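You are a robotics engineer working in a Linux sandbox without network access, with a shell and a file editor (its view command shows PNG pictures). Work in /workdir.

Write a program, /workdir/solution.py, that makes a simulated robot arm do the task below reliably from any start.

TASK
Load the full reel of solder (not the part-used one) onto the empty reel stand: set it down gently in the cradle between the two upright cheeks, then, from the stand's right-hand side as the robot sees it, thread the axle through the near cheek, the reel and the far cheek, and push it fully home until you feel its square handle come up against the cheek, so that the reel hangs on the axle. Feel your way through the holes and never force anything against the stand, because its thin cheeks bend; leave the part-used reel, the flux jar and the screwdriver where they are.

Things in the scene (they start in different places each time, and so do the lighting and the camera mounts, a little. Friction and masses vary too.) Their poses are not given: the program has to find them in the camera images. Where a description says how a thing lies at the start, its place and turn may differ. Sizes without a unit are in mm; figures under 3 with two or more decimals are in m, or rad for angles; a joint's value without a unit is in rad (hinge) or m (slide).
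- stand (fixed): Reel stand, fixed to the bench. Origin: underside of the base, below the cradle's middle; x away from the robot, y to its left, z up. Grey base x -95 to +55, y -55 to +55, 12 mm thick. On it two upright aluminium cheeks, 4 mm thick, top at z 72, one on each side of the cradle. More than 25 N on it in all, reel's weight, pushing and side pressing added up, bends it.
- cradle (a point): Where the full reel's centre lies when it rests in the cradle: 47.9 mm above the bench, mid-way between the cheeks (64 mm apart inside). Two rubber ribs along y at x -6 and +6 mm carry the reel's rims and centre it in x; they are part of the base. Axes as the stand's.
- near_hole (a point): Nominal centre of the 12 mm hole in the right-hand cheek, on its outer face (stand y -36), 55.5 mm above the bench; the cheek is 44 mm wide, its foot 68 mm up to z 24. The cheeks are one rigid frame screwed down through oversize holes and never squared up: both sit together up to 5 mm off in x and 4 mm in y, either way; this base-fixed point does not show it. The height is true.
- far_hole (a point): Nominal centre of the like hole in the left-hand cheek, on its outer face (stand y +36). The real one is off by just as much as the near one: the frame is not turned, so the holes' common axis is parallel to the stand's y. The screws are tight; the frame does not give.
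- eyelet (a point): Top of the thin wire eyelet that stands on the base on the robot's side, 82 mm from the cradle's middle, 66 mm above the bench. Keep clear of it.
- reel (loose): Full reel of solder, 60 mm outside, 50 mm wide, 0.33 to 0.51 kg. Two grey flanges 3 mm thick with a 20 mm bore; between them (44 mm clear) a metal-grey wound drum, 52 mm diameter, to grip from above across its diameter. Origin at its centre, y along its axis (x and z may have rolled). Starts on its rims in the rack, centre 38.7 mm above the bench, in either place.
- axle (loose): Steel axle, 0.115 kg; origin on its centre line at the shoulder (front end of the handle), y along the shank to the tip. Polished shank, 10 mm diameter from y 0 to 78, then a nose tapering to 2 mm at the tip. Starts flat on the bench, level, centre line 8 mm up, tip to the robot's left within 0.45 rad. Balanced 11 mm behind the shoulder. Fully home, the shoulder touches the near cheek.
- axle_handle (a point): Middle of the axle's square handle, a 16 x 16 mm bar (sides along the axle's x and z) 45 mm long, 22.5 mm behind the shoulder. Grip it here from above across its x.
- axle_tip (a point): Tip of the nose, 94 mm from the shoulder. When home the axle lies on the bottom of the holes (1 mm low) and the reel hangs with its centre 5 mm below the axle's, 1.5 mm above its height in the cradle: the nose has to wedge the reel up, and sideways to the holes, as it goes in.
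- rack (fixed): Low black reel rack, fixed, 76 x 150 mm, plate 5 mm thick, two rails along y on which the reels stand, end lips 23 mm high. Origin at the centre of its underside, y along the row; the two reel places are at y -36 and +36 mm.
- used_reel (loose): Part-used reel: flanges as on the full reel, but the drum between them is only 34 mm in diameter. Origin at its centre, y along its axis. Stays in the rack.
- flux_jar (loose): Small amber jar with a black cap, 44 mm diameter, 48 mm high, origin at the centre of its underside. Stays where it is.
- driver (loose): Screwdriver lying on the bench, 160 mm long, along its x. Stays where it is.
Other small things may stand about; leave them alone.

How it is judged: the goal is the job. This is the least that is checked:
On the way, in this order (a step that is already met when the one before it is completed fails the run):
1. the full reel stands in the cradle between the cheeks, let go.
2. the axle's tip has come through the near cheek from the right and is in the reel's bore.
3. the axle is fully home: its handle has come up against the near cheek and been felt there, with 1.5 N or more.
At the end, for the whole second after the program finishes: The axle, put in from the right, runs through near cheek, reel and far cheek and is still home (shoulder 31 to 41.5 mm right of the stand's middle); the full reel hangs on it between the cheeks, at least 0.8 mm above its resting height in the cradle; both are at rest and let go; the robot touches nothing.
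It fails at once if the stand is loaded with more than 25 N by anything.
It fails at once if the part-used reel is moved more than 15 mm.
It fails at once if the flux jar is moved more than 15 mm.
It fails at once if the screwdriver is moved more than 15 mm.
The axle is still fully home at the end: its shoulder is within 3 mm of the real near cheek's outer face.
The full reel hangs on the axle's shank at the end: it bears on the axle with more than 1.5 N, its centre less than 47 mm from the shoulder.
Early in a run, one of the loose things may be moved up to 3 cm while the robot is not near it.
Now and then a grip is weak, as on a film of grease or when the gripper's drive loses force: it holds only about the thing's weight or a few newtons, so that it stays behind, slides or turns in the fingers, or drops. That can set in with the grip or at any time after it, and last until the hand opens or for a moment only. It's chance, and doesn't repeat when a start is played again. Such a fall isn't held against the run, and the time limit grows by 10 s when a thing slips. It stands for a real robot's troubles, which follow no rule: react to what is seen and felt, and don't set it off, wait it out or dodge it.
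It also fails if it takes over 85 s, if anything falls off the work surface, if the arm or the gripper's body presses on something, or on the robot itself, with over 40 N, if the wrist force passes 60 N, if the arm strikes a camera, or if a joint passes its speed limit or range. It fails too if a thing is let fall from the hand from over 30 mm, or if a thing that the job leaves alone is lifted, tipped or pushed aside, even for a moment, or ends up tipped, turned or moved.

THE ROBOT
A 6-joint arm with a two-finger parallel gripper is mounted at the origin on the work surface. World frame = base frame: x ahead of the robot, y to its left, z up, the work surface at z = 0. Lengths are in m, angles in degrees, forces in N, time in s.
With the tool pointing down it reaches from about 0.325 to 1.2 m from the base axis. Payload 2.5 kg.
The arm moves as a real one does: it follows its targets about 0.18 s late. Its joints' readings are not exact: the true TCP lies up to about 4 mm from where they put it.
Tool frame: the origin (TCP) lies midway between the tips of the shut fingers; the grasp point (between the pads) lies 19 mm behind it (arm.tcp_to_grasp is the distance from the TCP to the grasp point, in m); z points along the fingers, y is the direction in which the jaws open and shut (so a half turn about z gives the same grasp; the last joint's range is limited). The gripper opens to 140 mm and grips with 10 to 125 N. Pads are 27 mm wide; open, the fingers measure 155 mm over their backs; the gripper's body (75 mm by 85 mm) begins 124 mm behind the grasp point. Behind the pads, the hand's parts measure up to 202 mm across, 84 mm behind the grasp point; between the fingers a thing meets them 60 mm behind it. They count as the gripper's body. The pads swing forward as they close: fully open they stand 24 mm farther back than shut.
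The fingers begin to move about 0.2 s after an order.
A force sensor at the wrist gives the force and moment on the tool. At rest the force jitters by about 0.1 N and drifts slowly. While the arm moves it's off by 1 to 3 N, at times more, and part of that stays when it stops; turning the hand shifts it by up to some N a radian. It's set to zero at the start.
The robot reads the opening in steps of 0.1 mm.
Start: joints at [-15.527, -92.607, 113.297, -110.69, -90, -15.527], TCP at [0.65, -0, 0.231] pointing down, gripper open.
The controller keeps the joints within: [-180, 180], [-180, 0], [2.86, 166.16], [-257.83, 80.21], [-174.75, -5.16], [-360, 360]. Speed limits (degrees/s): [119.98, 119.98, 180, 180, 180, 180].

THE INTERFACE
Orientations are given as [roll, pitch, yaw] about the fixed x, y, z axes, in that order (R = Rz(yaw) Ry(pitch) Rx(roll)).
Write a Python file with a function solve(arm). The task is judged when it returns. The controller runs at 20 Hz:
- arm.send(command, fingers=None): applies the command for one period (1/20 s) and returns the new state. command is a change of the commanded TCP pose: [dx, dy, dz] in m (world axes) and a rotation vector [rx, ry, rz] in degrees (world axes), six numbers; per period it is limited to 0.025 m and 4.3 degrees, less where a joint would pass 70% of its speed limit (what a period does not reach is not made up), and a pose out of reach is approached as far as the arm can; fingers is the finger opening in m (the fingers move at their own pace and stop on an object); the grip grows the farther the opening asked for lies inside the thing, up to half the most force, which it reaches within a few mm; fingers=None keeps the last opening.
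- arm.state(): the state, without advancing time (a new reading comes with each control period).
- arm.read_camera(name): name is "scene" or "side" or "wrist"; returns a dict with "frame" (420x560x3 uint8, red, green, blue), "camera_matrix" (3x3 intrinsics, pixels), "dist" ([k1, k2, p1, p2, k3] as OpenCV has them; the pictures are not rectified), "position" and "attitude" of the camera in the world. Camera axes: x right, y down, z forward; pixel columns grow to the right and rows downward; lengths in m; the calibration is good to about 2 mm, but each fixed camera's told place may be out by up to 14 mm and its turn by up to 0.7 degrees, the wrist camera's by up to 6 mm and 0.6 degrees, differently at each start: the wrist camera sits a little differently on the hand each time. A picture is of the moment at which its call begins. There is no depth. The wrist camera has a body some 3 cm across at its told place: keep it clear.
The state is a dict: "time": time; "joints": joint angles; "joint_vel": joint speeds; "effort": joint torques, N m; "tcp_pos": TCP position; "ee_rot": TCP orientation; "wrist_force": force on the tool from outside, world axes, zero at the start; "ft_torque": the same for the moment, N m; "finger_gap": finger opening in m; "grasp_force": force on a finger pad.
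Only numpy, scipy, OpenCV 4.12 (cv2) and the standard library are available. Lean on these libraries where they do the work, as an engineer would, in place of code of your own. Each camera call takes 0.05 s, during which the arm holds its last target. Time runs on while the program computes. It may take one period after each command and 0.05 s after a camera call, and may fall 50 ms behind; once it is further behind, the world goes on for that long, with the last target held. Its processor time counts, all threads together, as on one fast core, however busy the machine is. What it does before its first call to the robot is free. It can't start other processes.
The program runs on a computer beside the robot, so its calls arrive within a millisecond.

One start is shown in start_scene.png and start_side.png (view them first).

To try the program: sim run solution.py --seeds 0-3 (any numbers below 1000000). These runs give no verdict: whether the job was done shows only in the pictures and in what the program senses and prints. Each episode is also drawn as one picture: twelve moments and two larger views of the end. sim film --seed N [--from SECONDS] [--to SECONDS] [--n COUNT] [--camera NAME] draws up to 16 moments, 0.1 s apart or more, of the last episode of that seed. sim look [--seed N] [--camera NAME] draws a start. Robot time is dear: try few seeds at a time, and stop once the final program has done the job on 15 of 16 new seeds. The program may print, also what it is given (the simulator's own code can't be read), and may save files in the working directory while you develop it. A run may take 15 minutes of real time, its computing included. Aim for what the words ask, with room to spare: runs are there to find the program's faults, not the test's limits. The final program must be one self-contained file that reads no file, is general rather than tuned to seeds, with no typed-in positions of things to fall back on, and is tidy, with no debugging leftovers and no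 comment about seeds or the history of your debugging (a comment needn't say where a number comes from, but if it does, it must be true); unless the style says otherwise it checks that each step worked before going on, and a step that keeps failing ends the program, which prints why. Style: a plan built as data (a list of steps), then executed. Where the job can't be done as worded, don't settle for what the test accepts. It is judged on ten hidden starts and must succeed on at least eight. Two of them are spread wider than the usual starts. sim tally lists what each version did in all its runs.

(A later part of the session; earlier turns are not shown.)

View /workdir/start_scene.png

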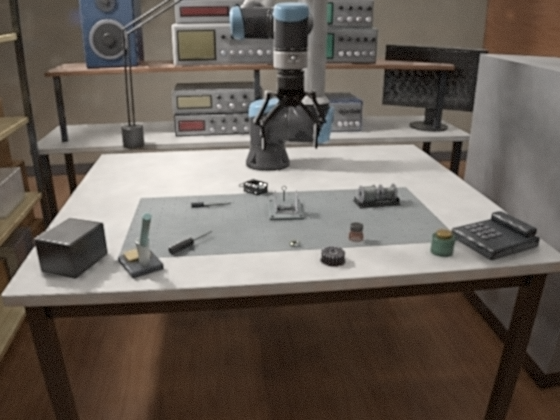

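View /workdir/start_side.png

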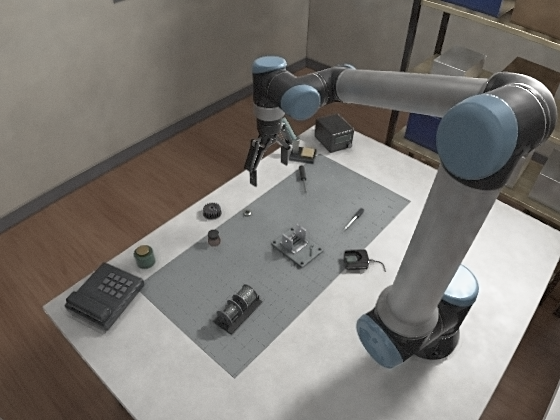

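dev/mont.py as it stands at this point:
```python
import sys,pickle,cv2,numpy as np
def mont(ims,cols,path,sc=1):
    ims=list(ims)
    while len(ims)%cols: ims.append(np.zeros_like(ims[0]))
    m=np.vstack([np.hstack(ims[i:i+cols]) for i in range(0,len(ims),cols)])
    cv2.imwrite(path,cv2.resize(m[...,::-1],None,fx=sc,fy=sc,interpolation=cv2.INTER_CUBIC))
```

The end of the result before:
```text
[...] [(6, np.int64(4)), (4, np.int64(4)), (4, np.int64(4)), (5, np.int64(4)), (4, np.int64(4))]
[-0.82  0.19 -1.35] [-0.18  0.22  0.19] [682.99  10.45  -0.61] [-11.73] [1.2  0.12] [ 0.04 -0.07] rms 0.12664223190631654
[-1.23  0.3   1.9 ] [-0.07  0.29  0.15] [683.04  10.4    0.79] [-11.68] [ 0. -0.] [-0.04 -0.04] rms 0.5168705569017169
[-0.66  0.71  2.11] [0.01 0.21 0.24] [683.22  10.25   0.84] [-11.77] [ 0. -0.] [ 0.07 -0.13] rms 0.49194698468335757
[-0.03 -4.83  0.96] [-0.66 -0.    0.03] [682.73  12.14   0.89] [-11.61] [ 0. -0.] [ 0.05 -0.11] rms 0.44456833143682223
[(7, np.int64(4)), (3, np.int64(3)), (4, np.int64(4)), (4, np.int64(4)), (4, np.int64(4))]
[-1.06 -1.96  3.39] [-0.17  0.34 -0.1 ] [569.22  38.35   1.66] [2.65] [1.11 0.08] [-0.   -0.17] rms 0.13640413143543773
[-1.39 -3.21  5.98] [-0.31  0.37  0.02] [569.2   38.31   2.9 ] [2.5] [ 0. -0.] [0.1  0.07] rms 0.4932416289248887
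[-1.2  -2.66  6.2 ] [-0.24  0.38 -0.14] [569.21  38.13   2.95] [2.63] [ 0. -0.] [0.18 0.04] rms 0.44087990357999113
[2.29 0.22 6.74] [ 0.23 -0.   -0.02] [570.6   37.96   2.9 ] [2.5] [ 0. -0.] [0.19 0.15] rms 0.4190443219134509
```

```bash
cd /workdir/dev; sed -i 's/\.065+x/.066+x/; s/(0,(0,4)))/(0,(0,2,4)),(0,(0,4)))/' ba.py; python3 ba.py
```

View /workdir/dev/z.png

```text
[(5, np.int64(4)), (3, np.int64(3)), (5, np.int64(4)), (5, np.int64(4)), (4, np.int64(4))]
[-2.55  2.34  0.21] [-0.37  0.14 -0.05] [526.68 115.98  -0.14] [-6.26] [0.33 0.21] [ 0.04 -0.15] rms 0.13220297799200417
[-2.18  1.83  1.26] [-0.42  0.08 -0.08] [526.71 115.98   0.36] [-6.24] [ 0. -0.] [ 0.07 -0.06] rms 0.15079432288773298
[-0.98  2.53  1.44] [-0.29 -0.05 -0.31] [526.93 115.93   0.37] [-6.02] [ 0. -0.] [ 0.01 -0.02] rms 0.08467236563386453
[-1.47  2.45  1.31] [-0.31  0.01 -0.42] [526.65 115.99   0.33] [-5.92] [ 0. -0.] [ 0.04 -0.05] rms 0.0999836555818905
[0.18 3.56 1.63] [-0.14 -0.15 -0.03] [527.75 115.61   0.36] [-6.31] [ 0. -0.] [-0.   -0.05] rms 0.07966731591822912
[(6, np.int64(4)), (4, np.int64(4)), (4, np.int64(4)), (5, np.int64(4)), (4, np.int64(4))]
[-0.82  0.19 -1.36] [-0.18  0.22  0.19] [682.99  10.45  -0.61] [-11.73] [0.2  0.12] [ 0.04 -0.07] rms 0.1266415615780236
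[-0.9   0.24 -0.63] [-0.16  0.23  0.19] [683.    10.44  -0.3 ] [-11.72] [ 0. -0.] [ 0.03 -0.09] rms 0.1311244221040278
[-0.44  0.46 -0.48] [-0.1   0.18  0.23] [683.18  10.32  -0.25] [-11.77] [ 0. -0.] [ 0.01 -0.12] rms 0.04691233514893086
[-0.91  0.05 -0.76] [-0.18  0.2   0.32] [682.91  10.35  -0.33] [-11.86] [0. 0.] [ 0.05 -0.11] rms 0.07558994939591683
[ 1.28 -0.39 -0.69] [-0.15 -0.01  0.01] [683.66  10.88  -0.26] [-11.59] [0. 0.] [ 0.02 -0.07] rms 0.042039581721424156
[(7, np.int64(4)), (3, np.int64(3)), (4, np.int64(4)), (4, np.int64(4)), (4, np.int64(4))]
[-1.06 -1.96  3.39] [-0.17  0.34 -0.1 ] [569.22  38.35   1.66] [2.65] [0.11 0.08] [-0.   -0.17] rms 0.1364055549474285
[-1.04 -2.1   3.77] [-0.18  0.34 -0.1 ] [569.22  38.35   1.84] [2.65] [0. 0.] [ 0.   -0.15] rms 0.1368148585160154
[-0.67 -1.46  3.97] [-0.09  0.33 -0.19] [569.34  38.19   1.86] [2.74] [-0.  0.] [-0.03 -0.13] rms 0.05838147128849256
[-1.05 -2.28  3.69] [-0.2   0.34 -0.11] [569.13  38.35   1.83] [2.66] [0. 0.] [-0.03 -0.13] rms 0.09234619439383515
[ 1.28 -1.3   4.03] [-0.01  0.06 -0.  ] [569.92  38.43   1.88] [2.5] [-0.  0.] [ 0.02 -0.08] rms 0.05533902276526804
```

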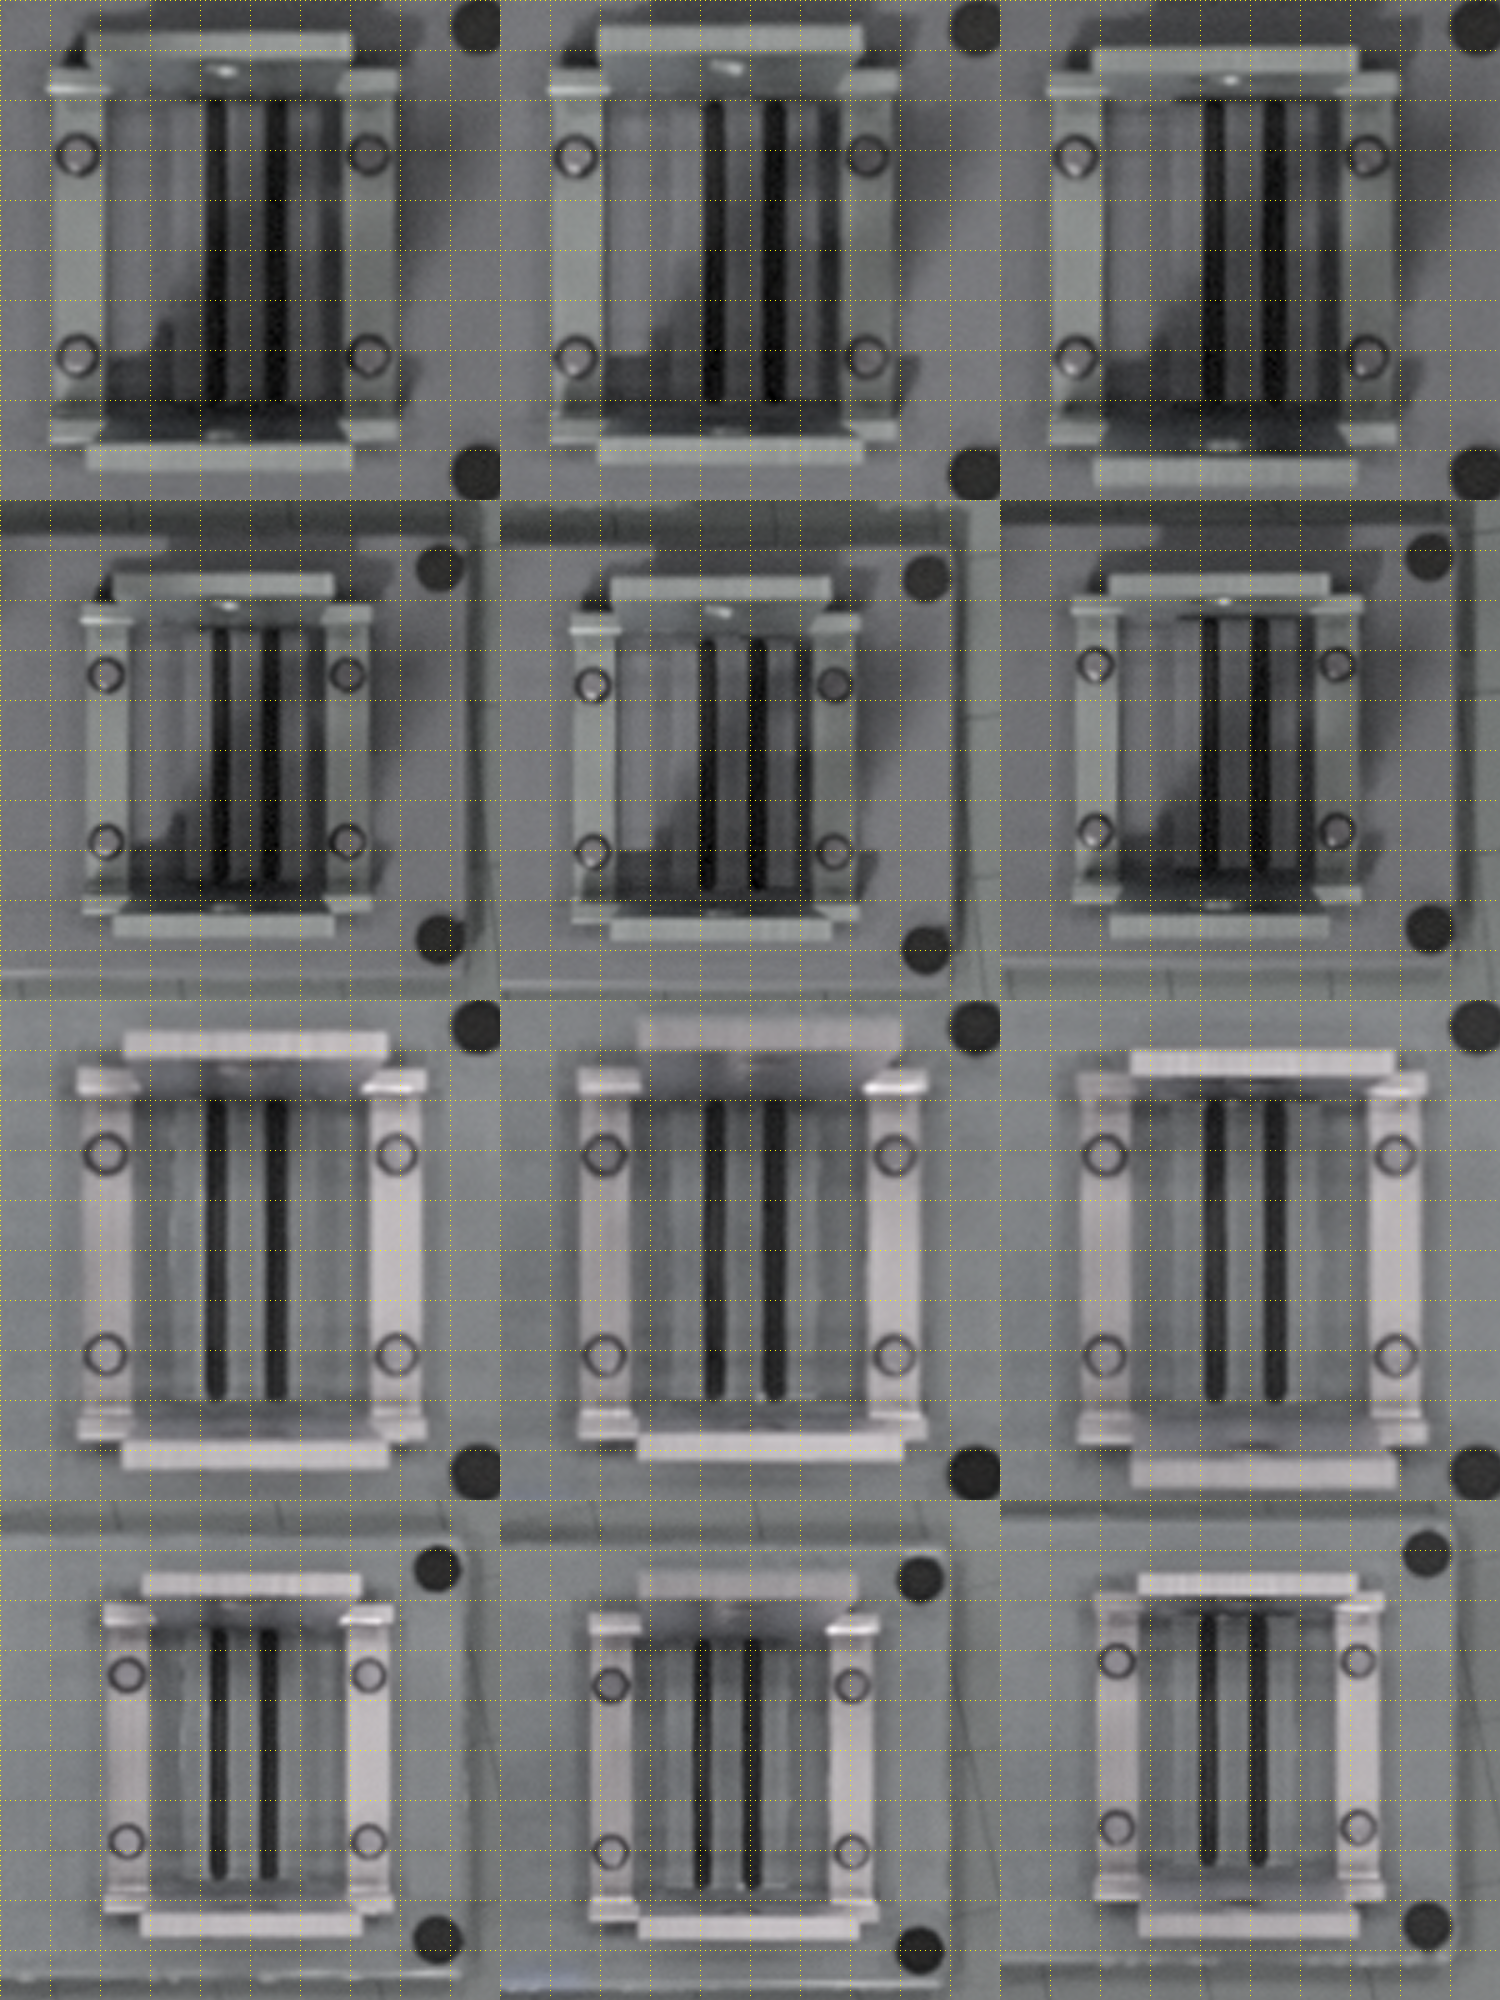

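```bash
cd /workdir/dev; cat > vis.py <<'E'
"""Load the full solder reel onto the reel stand and thread the axle through it.

Everything is found with the wrist camera, whose mounting is calibrated on the stand's four black
bolts. Contacts are made slowly under the wrist's force sensor. PLAN, at the end, lists the steps.
Units are metres, radians, newtons and seconds. A pose is [x, y, z, yaw].
"""
import itertools
from collections import Counter, namedtuple

import cv2
import numpy as np
from scipy.optimize import least_squares
from scipy.spatial.transform import Rotation

cv2.setNumThreads(1)

MM = 1e-3
UP = np.array([0.0, 0.0, 1.0])
QUARTER = np.pi / 2

# The stand, in its own frame.
BOLTS = np.array([[47, 45, 12.5], [47, -45, 12.5], [-85, 45, 12.5], [-85, -45, 12.5]]) * MM
BOLT_RADIUS = 5.2 * MM
CRADLE_Z = 47.9 * MM
HOLE_Z = 55.5 * MM
CHEEK_TOP = 72 * MM
CHEEK_INNER, CHEEK_OUTER = 32 * MM, 36 * MM

# The reels and the axle.
RIM_RADIUS, FULL_DRUM, USED_DRUM = 30 * MM, 26 * MM, 17 * MM
RACKED_Z = 38.7 * MM
HANDLE_HALF, HANDLE_LENGTH = 8 * MM, 45 * MM
SHANK_RADIUS, SHANK_LENGTH, TIP_Y = 5 * MM, 78 * MM, 94 * MM


class StepFailed(Exception):
    """A step did not do its job; the message says why."""


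# ---------------------------------------------------------------- geometry

def turn(yaw):
    return cv2.Rodrigues(UP * yaw)[0]


def to_world(pose, points):
    return np.asarray(points) @ turn(pose[3]).T + pose[:3]


def to_local(pose, points):
    return (np.asarray(points) - pose[:3]) @ turn(pose[3])


def shifted(pose, offset, yaw=0.0):
    """The pose moved along its own axes, then turned."""
    return np.append(to_world(pose, offset), pose[3] + yaw)


def wrap(angle, period=2 * np.pi):
    return (angle + period / 2) % period - period / 2


def span(reach, step):
    count = round(reach / step)
    return np.arange(-count, count + 1) * step


def grid(xs, ys, zs=(0.0,)):
    return np.stack(np.meshgrid(xs, ys, zs), -1).reshape(-1, 3)


# ---------------------------------------------------------------- edge models
# A model maps the camera's place, in the thing's frame, to rows of [point, tangent, weight] on
# the edges seen from there. A negative weight marks a place where no such edge should be.

def line(start, end, count, weight=1.0):
    start, end = np.array(start), np.array(end)
    rows = np.empty((count, 7))
    rows[:, :3] = start + np.outer((np.arange(count) + 0.5) / count, end - start)
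    rows[:, 3:6] = (end - start) / np.linalg.norm(end - start)
    rows[:, 6] = weight
    return rows


def arc(centre, radius, angles, axes):
    rows = np.zeros((len(angles), 7))
    rows[:, :3], rows[:, 6] = centre, 1.0
    rows[:, axes[0]] += radius * np.cos(angles)
    rows[:, axes[1]] += radius * np.sin(angles)
    rows[:, 3 + axes[0]], rows[:, 3 + axes[1]] = -np.sin(angles), np.cos(angles)
    return rows


def flanks(eye, ys, radii, count, weight=1.0):
    """The two outlines of a cylinder or cone about the y axis."""
    across = np.array([eye[2], 0, -eye[0]]) / np.hypot(eye[0], eye[2])
    return [line(side * radii[0] * across + [0, ys[0], 0],
                 side * radii[1] * across + [0, ys[1], 0], count, weight) for side in (-1, 1)]


def frame_model(eye):
    """The cheeks' tops, the two bars that join their feet, and the screws in the bars."""
    parts = []
    for side in (-1, 1):
        for y in (side * CHEEK_INNER, side * CHEEK_OUTER):
            parts.append(line([-22 * MM, y, CHEEK_TOP], [22 * MM, y, CHEEK_TOP], 10))
        for x in (side * 24 * MM, side * 34 * MM):
            parts.append(line([x, -14 * MM, 15 * MM], [x, 14 * MM, 15 * MM], 6))
        for end in (-1, 1):
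            parts.append(line([side * 22 * MM, end * 33 * MM, CHEEK_TOP],
                              [side * 22 * MM, end * 35 * MM, CHEEK_TOP], 4))
            for radius in (3 * MM, 4.8 * MM):
                parts.append(arc(np.array([side * 29, end * 20, 16]) * MM, radius,
                                 np.arange(10) * np.pi / 5, (0, 1)))
    return np.vstack(parts)


def reel_model(eye, drum=FULL_DRUM):
    facing = np.arctan2(eye[2], eye[0]) + np.arcsin(np.linspace(-0.97, 0.97, 14))
    parts = [arc([0, y * MM, 0], RIM_RADIUS, facing, (0, 2)) for y in (-25, -22, 22, 25)]
    parts += flanks(eye, (-20 * MM, 20 * MM), (drum, drum), 12, 1.5)
    for end in (-MM, MM):
        parts += flanks(eye, (29 * end, 38 * end), (drum, drum), 3, -1.0)
    return np.vstack(parts)


def used_reel_model(eye):
    return reel_model(eye, USED_DRUM)


def handle_model(eye):
    half, back = HANDLE_HALF, -HANDLE_LENGTH
    parts = [line([-half, y, half], [half, y, half], 6, 1.5) for y in (0, back)]
    for x in (-half, half):
        z = -half if eye[0] / x > 1 else half
        parts.append(line([x, back, z], [x, 0, z], 12))
    return np.vstack(parts)


def shank_model(eye):
    parts = flanks(eye, (2 * MM, SHANK_LENGTH), (SHANK_RADIUS, SHANK_RADIUS), 18)
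    parts += flanks(eye, (SHANK_LENGTH, TIP_Y), (SHANK_RADIUS, MM), 6)
    return np.vstack(parts)


def axle_model(eye):
    parts = [handle_model(eye), shank_model(eye)]
    parts += flanks(eye, (104 * MM, 120 * MM), (4 * MM, 4 * MM), 4, -1.0)
    for radius in (8 * MM, 10.5 * MM):
        parts += flanks(eye, (-66 * MM, -52 * MM), (radius, radius), 4, -1.5)
    return np.vstack(parts)


# ---------------------------------------------------------------- pictures

class View:
    """An undistorted wrist picture, its camera's pose and its edge maps."""

    SIZE, MARGIN = (600, 440), (20, 10)

    def __init__(self, shot, state, mount):
        self.matrix = np.array(shot["camera_matrix"])
        self.matrix[:2, 2] += self.MARGIN
        maps = cv2.initUndistortRectifyMap(shot["camera_matrix"], shot["dist"], None, self.matrix,
                                           self.SIZE, cv2.CV_32FC1)
        grey = cv2.cvtColor(shot["frame"].astype(np.float32), cv2.COLOR_RGB2GRAY)
        self.grey = cv2.remap(grey, *maps, cv2.INTER_CUBIC, borderMode=cv2.BORDER_REPLICATE)
        self.clear = cv2.remap(np.ones(grey.shape, np.uint8), *maps, cv2.INTER_NEAREST)
        self.told_eye = np.array(shot["position"])
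        self.told_axes = Rotation.from_euler("xyz", shot["attitude"], degrees=True).as_matrix()
        self.remount(mount)
        self._mask_hand(state)
        self._find_edges()

    def remount(self, mount):
        """Correct the told camera pose by a shift and a rotation vector in the camera's axes."""
        self.eye = self.told_eye + self.told_axes @ mount[:3]
        self.projector = self.told_axes @ cv2.Rodrigues(mount[3:])[0] @ self.matrix.T

    def project(self, points):
        rays = (points - self.eye) @ self.projector
        return rays[..., :2] / rays[..., 2:]

    def on_plane(self, pixels, z):
        rays = np.column_stack([pixels, np.ones(len(pixels))]) @ np.linalg.inv(self.projector)
        return self.eye + rays * (z - self.eye[2]) / rays[:, 2:]

    def _mask_hand(self, state):
        axes = Rotation.from_euler("xyz", state["ee_rot"], degrees=True).as_matrix()
        inner = state["finger_gap"] / 2 / MM
        tip = 3 - 24 * (inner / 70) ** 2
        boxes = [grid((-24, 24), (-inner - 35, inner + 35), (-140, -125))]
        for side in (-1, 1):
            boxes.append(grid((-16, 16), (side * (inner - 2), side * (inner + 11)), (tip, tip - 70)))
            boxes.append(np.vstack([grid((-22, 22), (side * (inner - 4), side * (inner + 38)), [tip - 65]),
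                                    grid((-24, 24), (0, side * (inner + 20)), [-150])]))
        for box in boxes:
            corners = self.project(box * MM @ axes.T + state["tcp_pos"])
            cv2.fillConvexPoly(self.clear, cv2.convexHull(corners.astype(np.int32)), 0)

    def _find_edges(self):
        """Edge strength, 0 to 1, with the direction as a doubled angle so that sign is ignored."""
        level = np.log(cv2.GaussianBlur(self.grey, (0, 0), 0.8).clip(0) + 40)
        size, angle = cv2.cartToPolar(cv2.Scharr(level, -1, 1, 0, scale=1 / 32),
                                      cv2.Scharr(level, -1, 0, 1, scale=1 / 32))
        strength = size / (size + 0.05) * self.clear
        self.sharp = cv2.merge(cv2.polarToCart(strength, 2 * angle))
        self.blurred = cv2.GaussianBlur(self.sharp, (0, 0), 1.3)

    def match(self, model, pose, shifts, coarse=False):
        """How well the model's edges are seen with the pose moved by each of the world shifts."""
        rows = model(to_local(pose, self.eye))
        points = to_world(pose, rows[:, :3])
        along = self.project(to_world(pose, rows[:, :3] + MM * rows[:, 3:6])) - self.project(points)
        doubled = 2 * np.arctan2(along[:, 0], -along[:, 1])
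        wanted = np.column_stack([np.cos(doubled), np.sin(doubled)]) * rows[:, 6:]
        rays = (np.float32((points - self.eye) @ self.projector).T[:, None, :]
                + np.float32(shifts @ self.projector).T[:, :, None])
        seen = cv2.remap(self.blurred if coarse else self.sharp,
                         rays[0] / rays[2], rays[1] / rays[2], cv2.INTER_LINEAR)
        return seen.reshape(len(shifts), -1) @ np.float32(wanted.ravel() / rows[:, 6].clip(0).sum())


Fit = namedtuple("Fit", "score pose")


def best_fit(views, model, pose, shifts, turns, coarse=False):
    scores = np.array([np.mean([view.match(model, pose + [0, 0, 0, yaw], shifts, coarse)
                                for view in views], axis=0) for yaw in turns])
    i, j = np.unravel_index(scores.argmax(), scores.shape)
    return Fit(scores[i, j], pose + np.append(shifts[j], turns[i]))


def refine(views, model, pose, reach=6 * MM, swing=0.1):
    """The best pose within reach and swing of the given one, at the same height."""
    rough, fine = span(reach, MM), span(MM, 0.2 * MM)
    fit = best_fit(views, model, pose, grid(rough, rough), span(swing, 0.02))
    return best_fit(views, model, fit.pose, grid(fine, fine), span(min(swing, 0.02), 0.005))


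def search(view, model, z, yaws, count=6):
    """The best few poses of the model anywhere in the picture, best first."""
    tile = 0.06
    corners = view.on_plane(grid((0, View.SIZE[0]), (0, View.SIZE[1]))[:, :2], z)
    low, high = corners.min(axis=0), corners.max(axis=0)
    centres = grid(np.arange(low[0], high[0], tile), np.arange(low[1], high[1], tile), [z])
    strong = np.float32(cv2.magnitude(*cv2.split(view.sharp)) > 0.42)
    width = int(1.5 * tile * view.matrix[0, 0] / view.eye[2])
    busy = cv2.remap(cv2.blur(strong, (width, width)), np.float32(view.project(centres))[None],
                     None, cv2.INTER_NEAREST)[0]
    steps = span(tile / 2, tile / 16)
    shifts = grid(steps, steps)
    fits = [best_fit([view], model, np.append(centre, 0), shifts, yaws, coarse=True)
            for centre in centres[busy > 0.015]]
    fits.sort(key=lambda fit: -fit.score)
    return sorted((refine([view], model, fit.pose) for fit in fits[:count]), key=lambda fit: -fit.score)


def dark_spots(view):
    """Sub-pixel centres of the dark discs as big as the stand's bolts."""
    radius = BOLT_RADIUS * view.matrix[0, 0] / view.eye[2]
    half = int(1.3 * radius + 1)
    disc = np.float32(np.hypot(*np.mgrid[-half:half + 1, -half:half + 1]) - radius).clip(-1, 1)
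    likeness = cv2.matchTemplate(view.grey, disc, cv2.TM_CCOEFF_NORMED)
    likeness *= cv2.erode(view.clear, np.ones(disc.shape))[half:-half, half:-half]
    peaks = np.argwhere((likeness > 0.7) & (likeness == cv2.dilate(likeness, np.ones((7, 7)))))
    reach = int(radius + 3)
    distance = np.hypot(*np.mgrid[-reach:reach + 1, -reach:reach + 1]) - radius
    spots = []
    for spot in peaks[:, ::-1] + float(half):
        for _ in range(3):
            patch = cv2.getRectSubPix(view.grey, distance.shape, tuple(spot))
            dark, light = np.median(patch[distance < -1.5]), np.median(patch[abs(distance - 2) < 1])
            if dark > 0.8 * light - 2:
                break
            moments = cv2.moments(np.clip(1.5 - 2 * (patch - dark) / (light - dark), 0, 1) * (distance < 2))
            spot = spot + np.array([moments["m10"], moments["m01"]]) / moments["m00"] - reach
        else:
            spots.append(spot)
    return np.reshape(spots, (-1, 2))


Sighting = namedtuple("Sighting", "view pose bolts pixels")


def sight_stand(view, near=None):
    """The stand by its bolts, or None. All four are needed unless it is known to lie near a pose."""
    pixels = dark_spots(view)
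    spots = view.on_plane(pixels, BOLTS[0, 2]) @ [1, 1j, 0]
    bolts = BOLTS @ [1, 1j, 0]
    for (i, j), (a, b) in itertools.product(itertools.permutations(range(len(spots)), 2), ((0, 3), (1, 2))):
        rotor = (spots[i] - spots[j]) / (bolts[a] - bolts[b])
        if abs(abs(rotor) - 1) > 0.05 or rotor.real < 0:
            continue
        origin = spots[i] - rotor * bolts[a]
        pose = np.array([origin.real, origin.imag, 0, np.angle(rotor)])
        misses = abs((origin + rotor * bolts)[:, None] - spots)
        found = misses.min(axis=1) < 2.5 * MM
        expected = near is not None and np.linalg.norm(pose[:2] - near[:2]) < 0.015
        if found.sum() >= (3 if expected else 4):
            return Sighting(view, pose, BOLTS[found], pixels[misses.argmin(axis=1)[found]])
    return None


def calibrate(sightings):
    """Solve for the camera's mount and the stand's pose together; also gives the pixel error."""
    spread = np.array([3 * MM] * 3 + [0.006] * 3 + [np.inf, np.inf, 2 * MM, np.inf, 0.003, 0.003])

    def residuals(x):
        tilt = cv2.Rodrigues(np.append(x[10:], 0))[0]
        errors = []
        for view, _, bolts, pixels in sightings:
            view.remount(x[:6])
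            errors.append((view.project(to_world(x[6:10], bolts @ tilt.T)) - pixels).ravel())
        return np.concatenate(errors + [0.15 * x / spread])

    start = np.concatenate([np.zeros(6), sightings[-1].pose, np.zeros(2)])
    x = least_squares(residuals, start, x_scale=MM, loss="soft_l1", f_scale=0.4).x
    return x[:6], x[6:10], residuals(x)[:-len(spread)].std()
E
cat > tv.py <<'E'
from vis import *;import glob,pickle,time
from mont import mont
np.set_printoptions(precision=4,suppress=True,linewidth=170)
def draw(v,items,crop=None,sc=3):
    im=cv2.cvtColor(np.uint8((v.grey*1.3).clip(0,255)),cv2.COLOR_GRAY2RGB); im[...,2]=np.where(v.clear,im[...,2],120)
    im=cv2.resize(im,None,fx=sc,fy=sc,interpolation=cv2.INTER_CUBIC)
    for m,p in items:
        r=m(to_local(p,v.eye))
        for u,w in zip(v.project(to_world(p,r[:,:3])),r[:,6]): cv2.circle(im,tuple(int(round((a+.5)*sc-.5)) for a in u),1,(0,255,0) if w>0 else (255,0,0),-1)
    if crop:
        c=v.project(to_world(p,r[:,:3].mean(0)))*sc; im=cv2.getRectSubPix(im,(crop,crop),tuple(np.round(c)))
    return im
if __name__=='__main__':
  ims=[];full=[]
  for f in sorted(glob.glob('data/e*_*')):
    D=pickle.load(open(f,'rb'))[2:]; t=time.time();V=[View(c,c['state'],np.zeros(6)) for c in D];t1=time.time()
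    S=[s for s in map(sight_stand,V) if s];t2=time.time(); m,st,e=calibrate(S); print(f,len(S),m,st,e,t1-t,t2-t1,time.time()-t2)
    V=[View(c,c['state'],m) for c in D]
    if 'e2' in f:
        for i in (1,2,4):
            fit=refine([V[i]],frame_model,st,7*MM,0);print('  frame',fit.score,to_local(st,fit.pose[:3])*1e3)
        ims.append(draw(V[4],[(frame_model,fit.pose)],400,2))
    for mod,z,idx in((reel_model,RACKED_Z,(5,6) if 'e2' in f else (1,6)),(axle_model,.008,(7,8) if 'e2' in f else (3,4))):
        for i in idx:
            t=time.time();F=search(V[i],mod,z+st[2],span(.6,.1 if z<.01 else .15));t=time.time()-t
            o=[x for x in F if np.linalg.norm(x.pose[:2]-F[0].pose[:2])>.008]
            print('  ',mod.__name__,i,'%.2fs %.3f'%(t,F[0].score),F[0].pose,['%.2f@%.0f'%(x.score,1e3*np.linalg.norm(x.pose[:2]-F[0].pose[:2])) for x in o])
            ims.append(draw(V[i],[(mod,F[0].pose)],400,2))
  ims.append(cv2.resize(draw(V[0],[],None,1),(400,400)))
  mont(ims,5,'z.png',.9)
E
OMP_NUM_THREADS=1 python3 tv.py
```

View /workdir/dev/z.png

```text
data/e2_1799216019152.pkl 4 [-0.0025  0.0015  0.0012 -0.0082  0.0019 -0.0008] [ 0.5257  0.1161  0.0004 -0.1094] 0.14871460750599994 0.12335324287414551 0.04262185096740723 0.019808292388916016
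  frame 0.5445628 [-4.3301 -0.8778  0.    ]
  frame 0.5282076 [-4.861  -1.5397  0.    ]
  frame 0.48929578 [-4.9046 -1.1421  0.    ]
   reel_model 5 0.25s 0.473 [0.4645 0.3046 0.0391 0.29  ] ['0.42@76', '0.33@188', '0.32@73', '0.30@405']
   reel_model 6 0.18s 0.454 [0.4703 0.3075 0.0391 0.31  ] ['0.42@9', '0.39@72', '0.35@73', '0.20@56', '0.19@121']
   axle_model 7 0.48s 0.492 [ 0.4788 -0.3722  0.0084  0.145 ] ['0.41@14', '0.38@15', '0.30@337', '0.29@56', '0.27@61']
   axle_model 8 0.21s 0.423 [ 0.484  -0.3685  0.0084  0.085 ] ['0.28@27', '0.25@17', '0.24@317', '0.21@319']
data/e2_1799216019214.pkl 5 [-0.0009  0.0003 -0.0006 -0.0027  0.004   0.0033] [ 0.682   0.0106 -0.0003 -0.2046] 0.1409671738256895 0.08028268814086914 0.03716588020324707 0.019493579864501953
  frame 0.5788865 [ 1.1824 -0.7759  0.    ]
  frame 0.5051949 [ 0.6355 -1.0937  0.    ]
  frame 0.5515431 [ 0.8313 -1.053   0.    ]
   reel_model 5 0.21s 0.478 [0.6295 0.3089 0.0384 0.035 ] ['0.44@72', '0.38@70', '0.27@250', '0.25@19', '0.19@63']
   reel_model 6 0.15s 0.545 [0.6288 0.3092 0.0384 0.025 ] ['0.29@70', '0.26@20', '0.22@70', '0.20@61', '0.11@117']
   axle_model 7 0.49s 0.436 [ 0.5093 -0.3831  0.0077  0.2   ] ['0.35@248', '0.34@249', '0.31@238', '0.30@296']
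   axle_model 8 0.20s 0.403 [ 0.5082 -0.3818  0.0077  0.2   ] ['0.32@241', '0.30@240', '0.30@279', '0.21@300']
data/e2_1799216019257.pkl 5 [-0.001  -0.0021  0.0039 -0.003   0.006  -0.0021] [0.5682 0.0383 0.0018 0.0468] 0.1498536899660194 0.07063531875610352 0.0374143123626709 0.021405458450317383
  frame 0.58592767 [-4.0331 -0.6118  0.    ]
  frame 0.5754976 [-4.4326 -0.5931  0.    ]
  frame 0.53679883 [-4.4233 -0.3933  0.    ]
   reel_model 5 0.27s 0.563 [ 0.5511  0.2917  0.0405 -0.225 ] ['0.45@73', '0.26@329', '0.26@327', '0.24@20', '0.22@301']
   reel_model 6 0.17s 0.550 [ 0.5502  0.2924  0.0405 -0.23  ] ['0.45@72', '0.26@74', '0.22@21', '0.21@83', '0.18@128']
   axle_model 7 0.45s 0.408 [ 0.5702 -0.3351  0.0098  0.09  ] ['0.32@214', '0.27@251']
   axle_model 8 0.18s 0.380 [ 0.57   -0.3341  0.0098  0.095 ] ['0.26@210', '0.24@213', '0.24@214', '0.22@215', '0.19@17']
Traceback (most recent call last):
  File "/workdir/dev/tv.py", line 17, in <module>
    S=[s for s in map(sight_stand,V) if s];t2=time.time(); m,st,e=calibrate(S); print(f,len(S),m,st,e,t1-t,t2-t1,time.time()-t2)
                                                                  ~~~~~~~~~^^^
  File "/workdir/dev/vis.py", line 317, in calibrate
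    start = np.concatenate([np.zeros(6), sightings[-1].pose, np.zeros(2)])
                                         ~~~~~~~~~^^^^
IndexError: list index out of range
```

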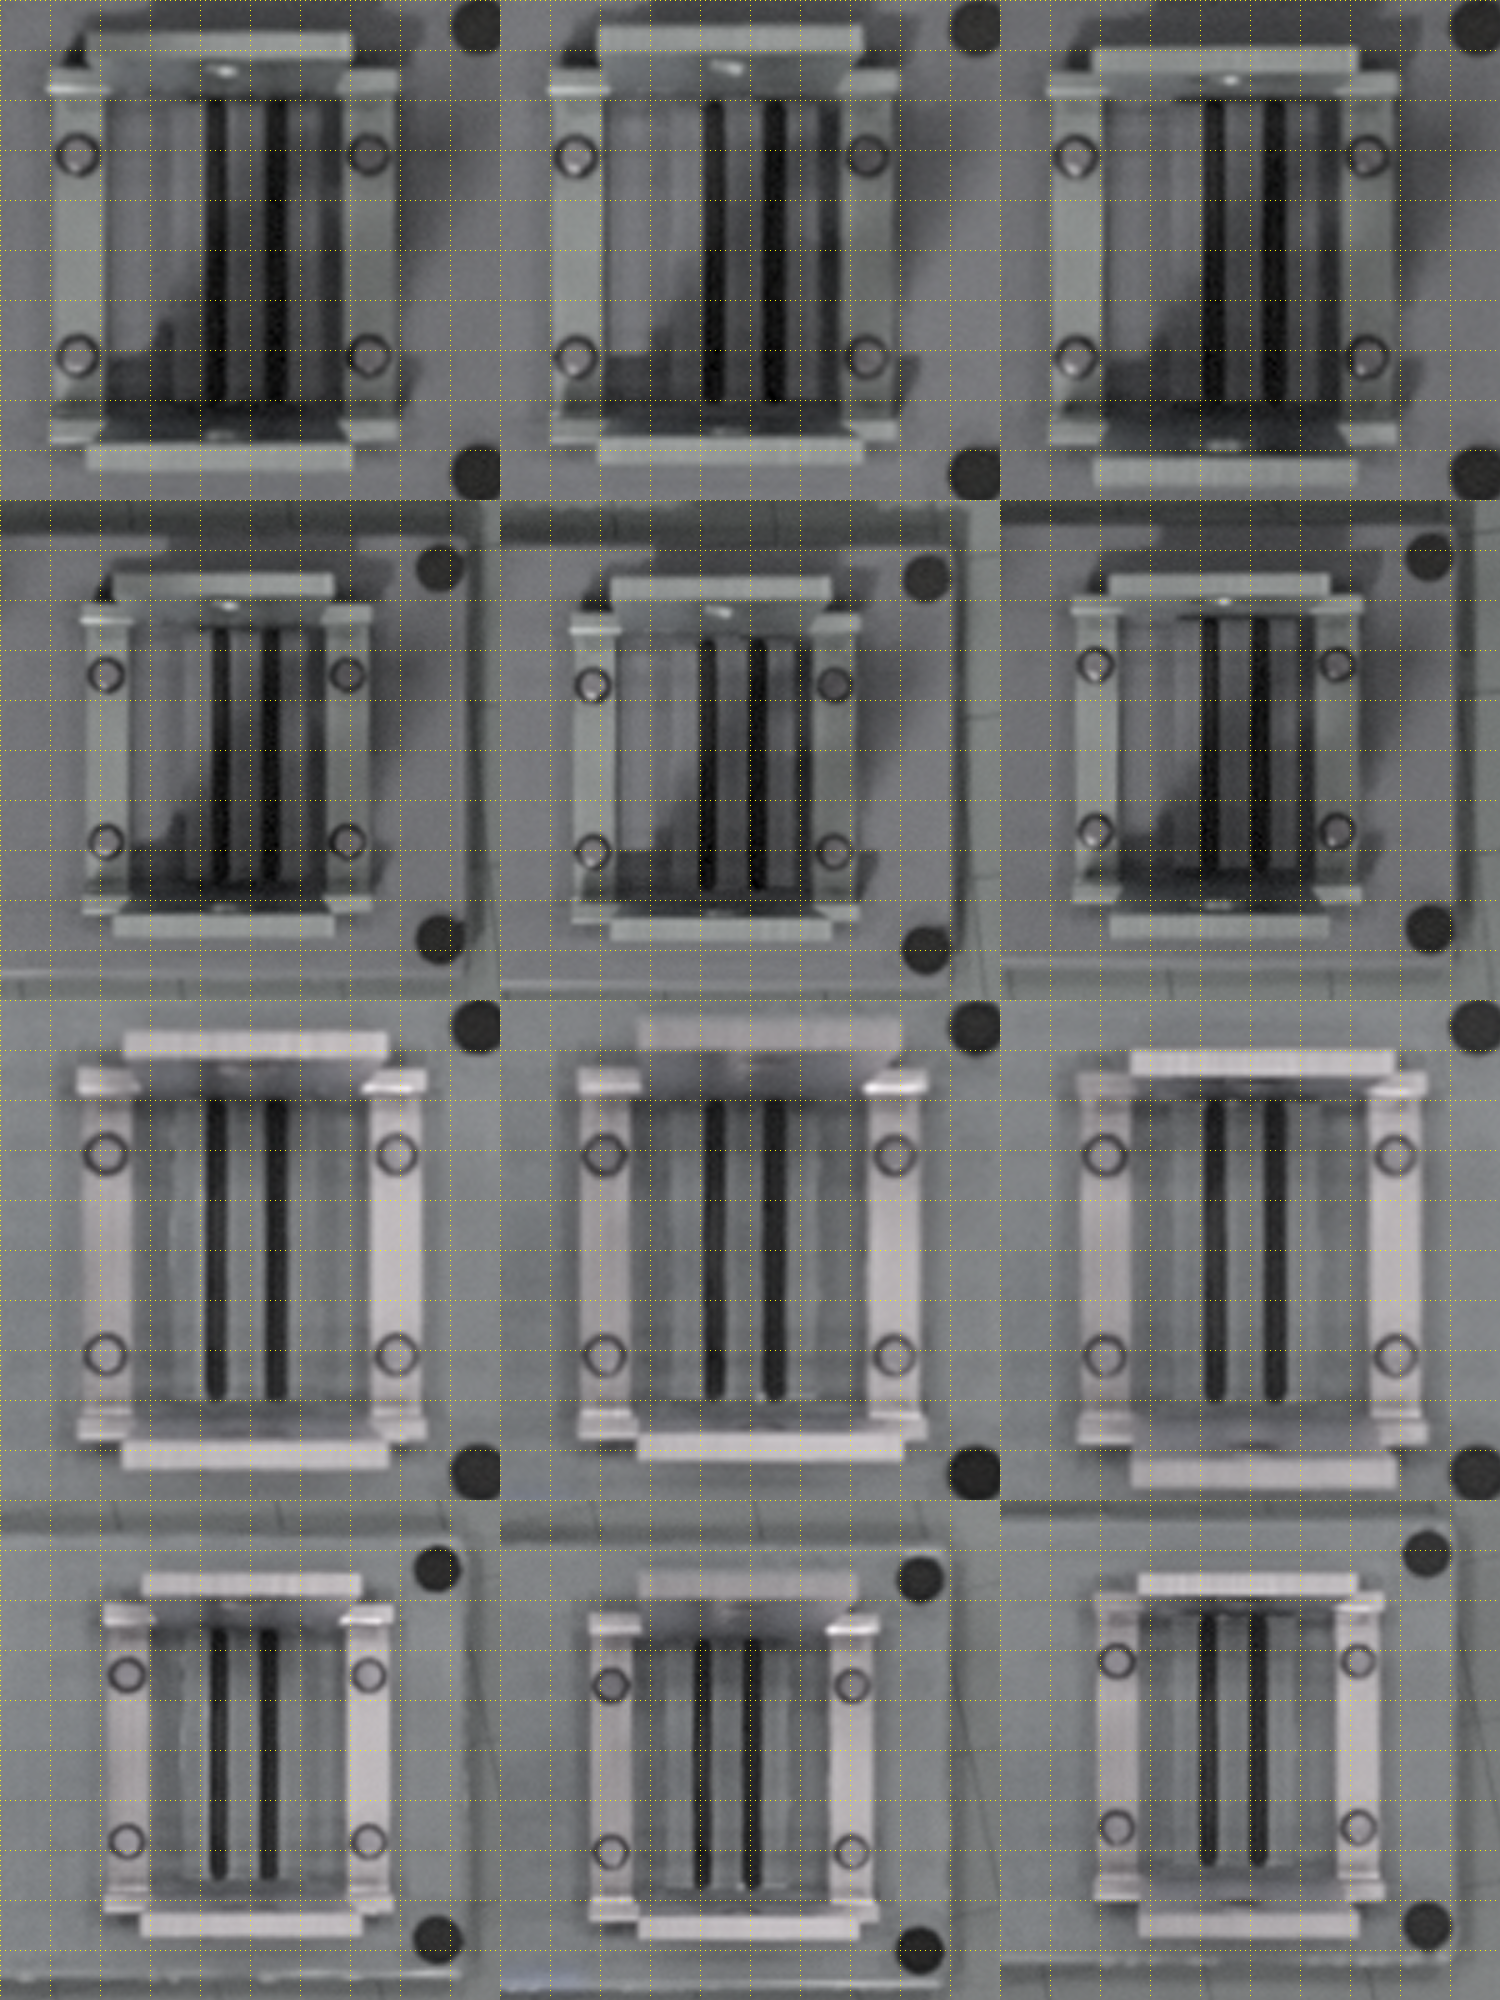

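```bash
cd /workdir/dev; python3 - <<'E'
from tv import *
f=sorted(glob.glob('data/ex_*'))[0];D=pickle.load(open(f,'rb'))[2:]
D=[D[i] for i in (0,1,2,6)]+[pickle.load(open(sorted(glob.glob('data/e2_*'))[0],'rb'))[i] for i in (3,7)]
ims=[]
for c in D:
    v=View(c,c['state'],np.zeros(6));im=draw(v,[],None,1)
    for u in dark_spots(v): cv2.circle(im,tuple(map(int,u)),9,(255,0,0),1)
    ims.append(im)
mont(ims,3,'z2.png')
E
```

View /workdir/dev/z2.png

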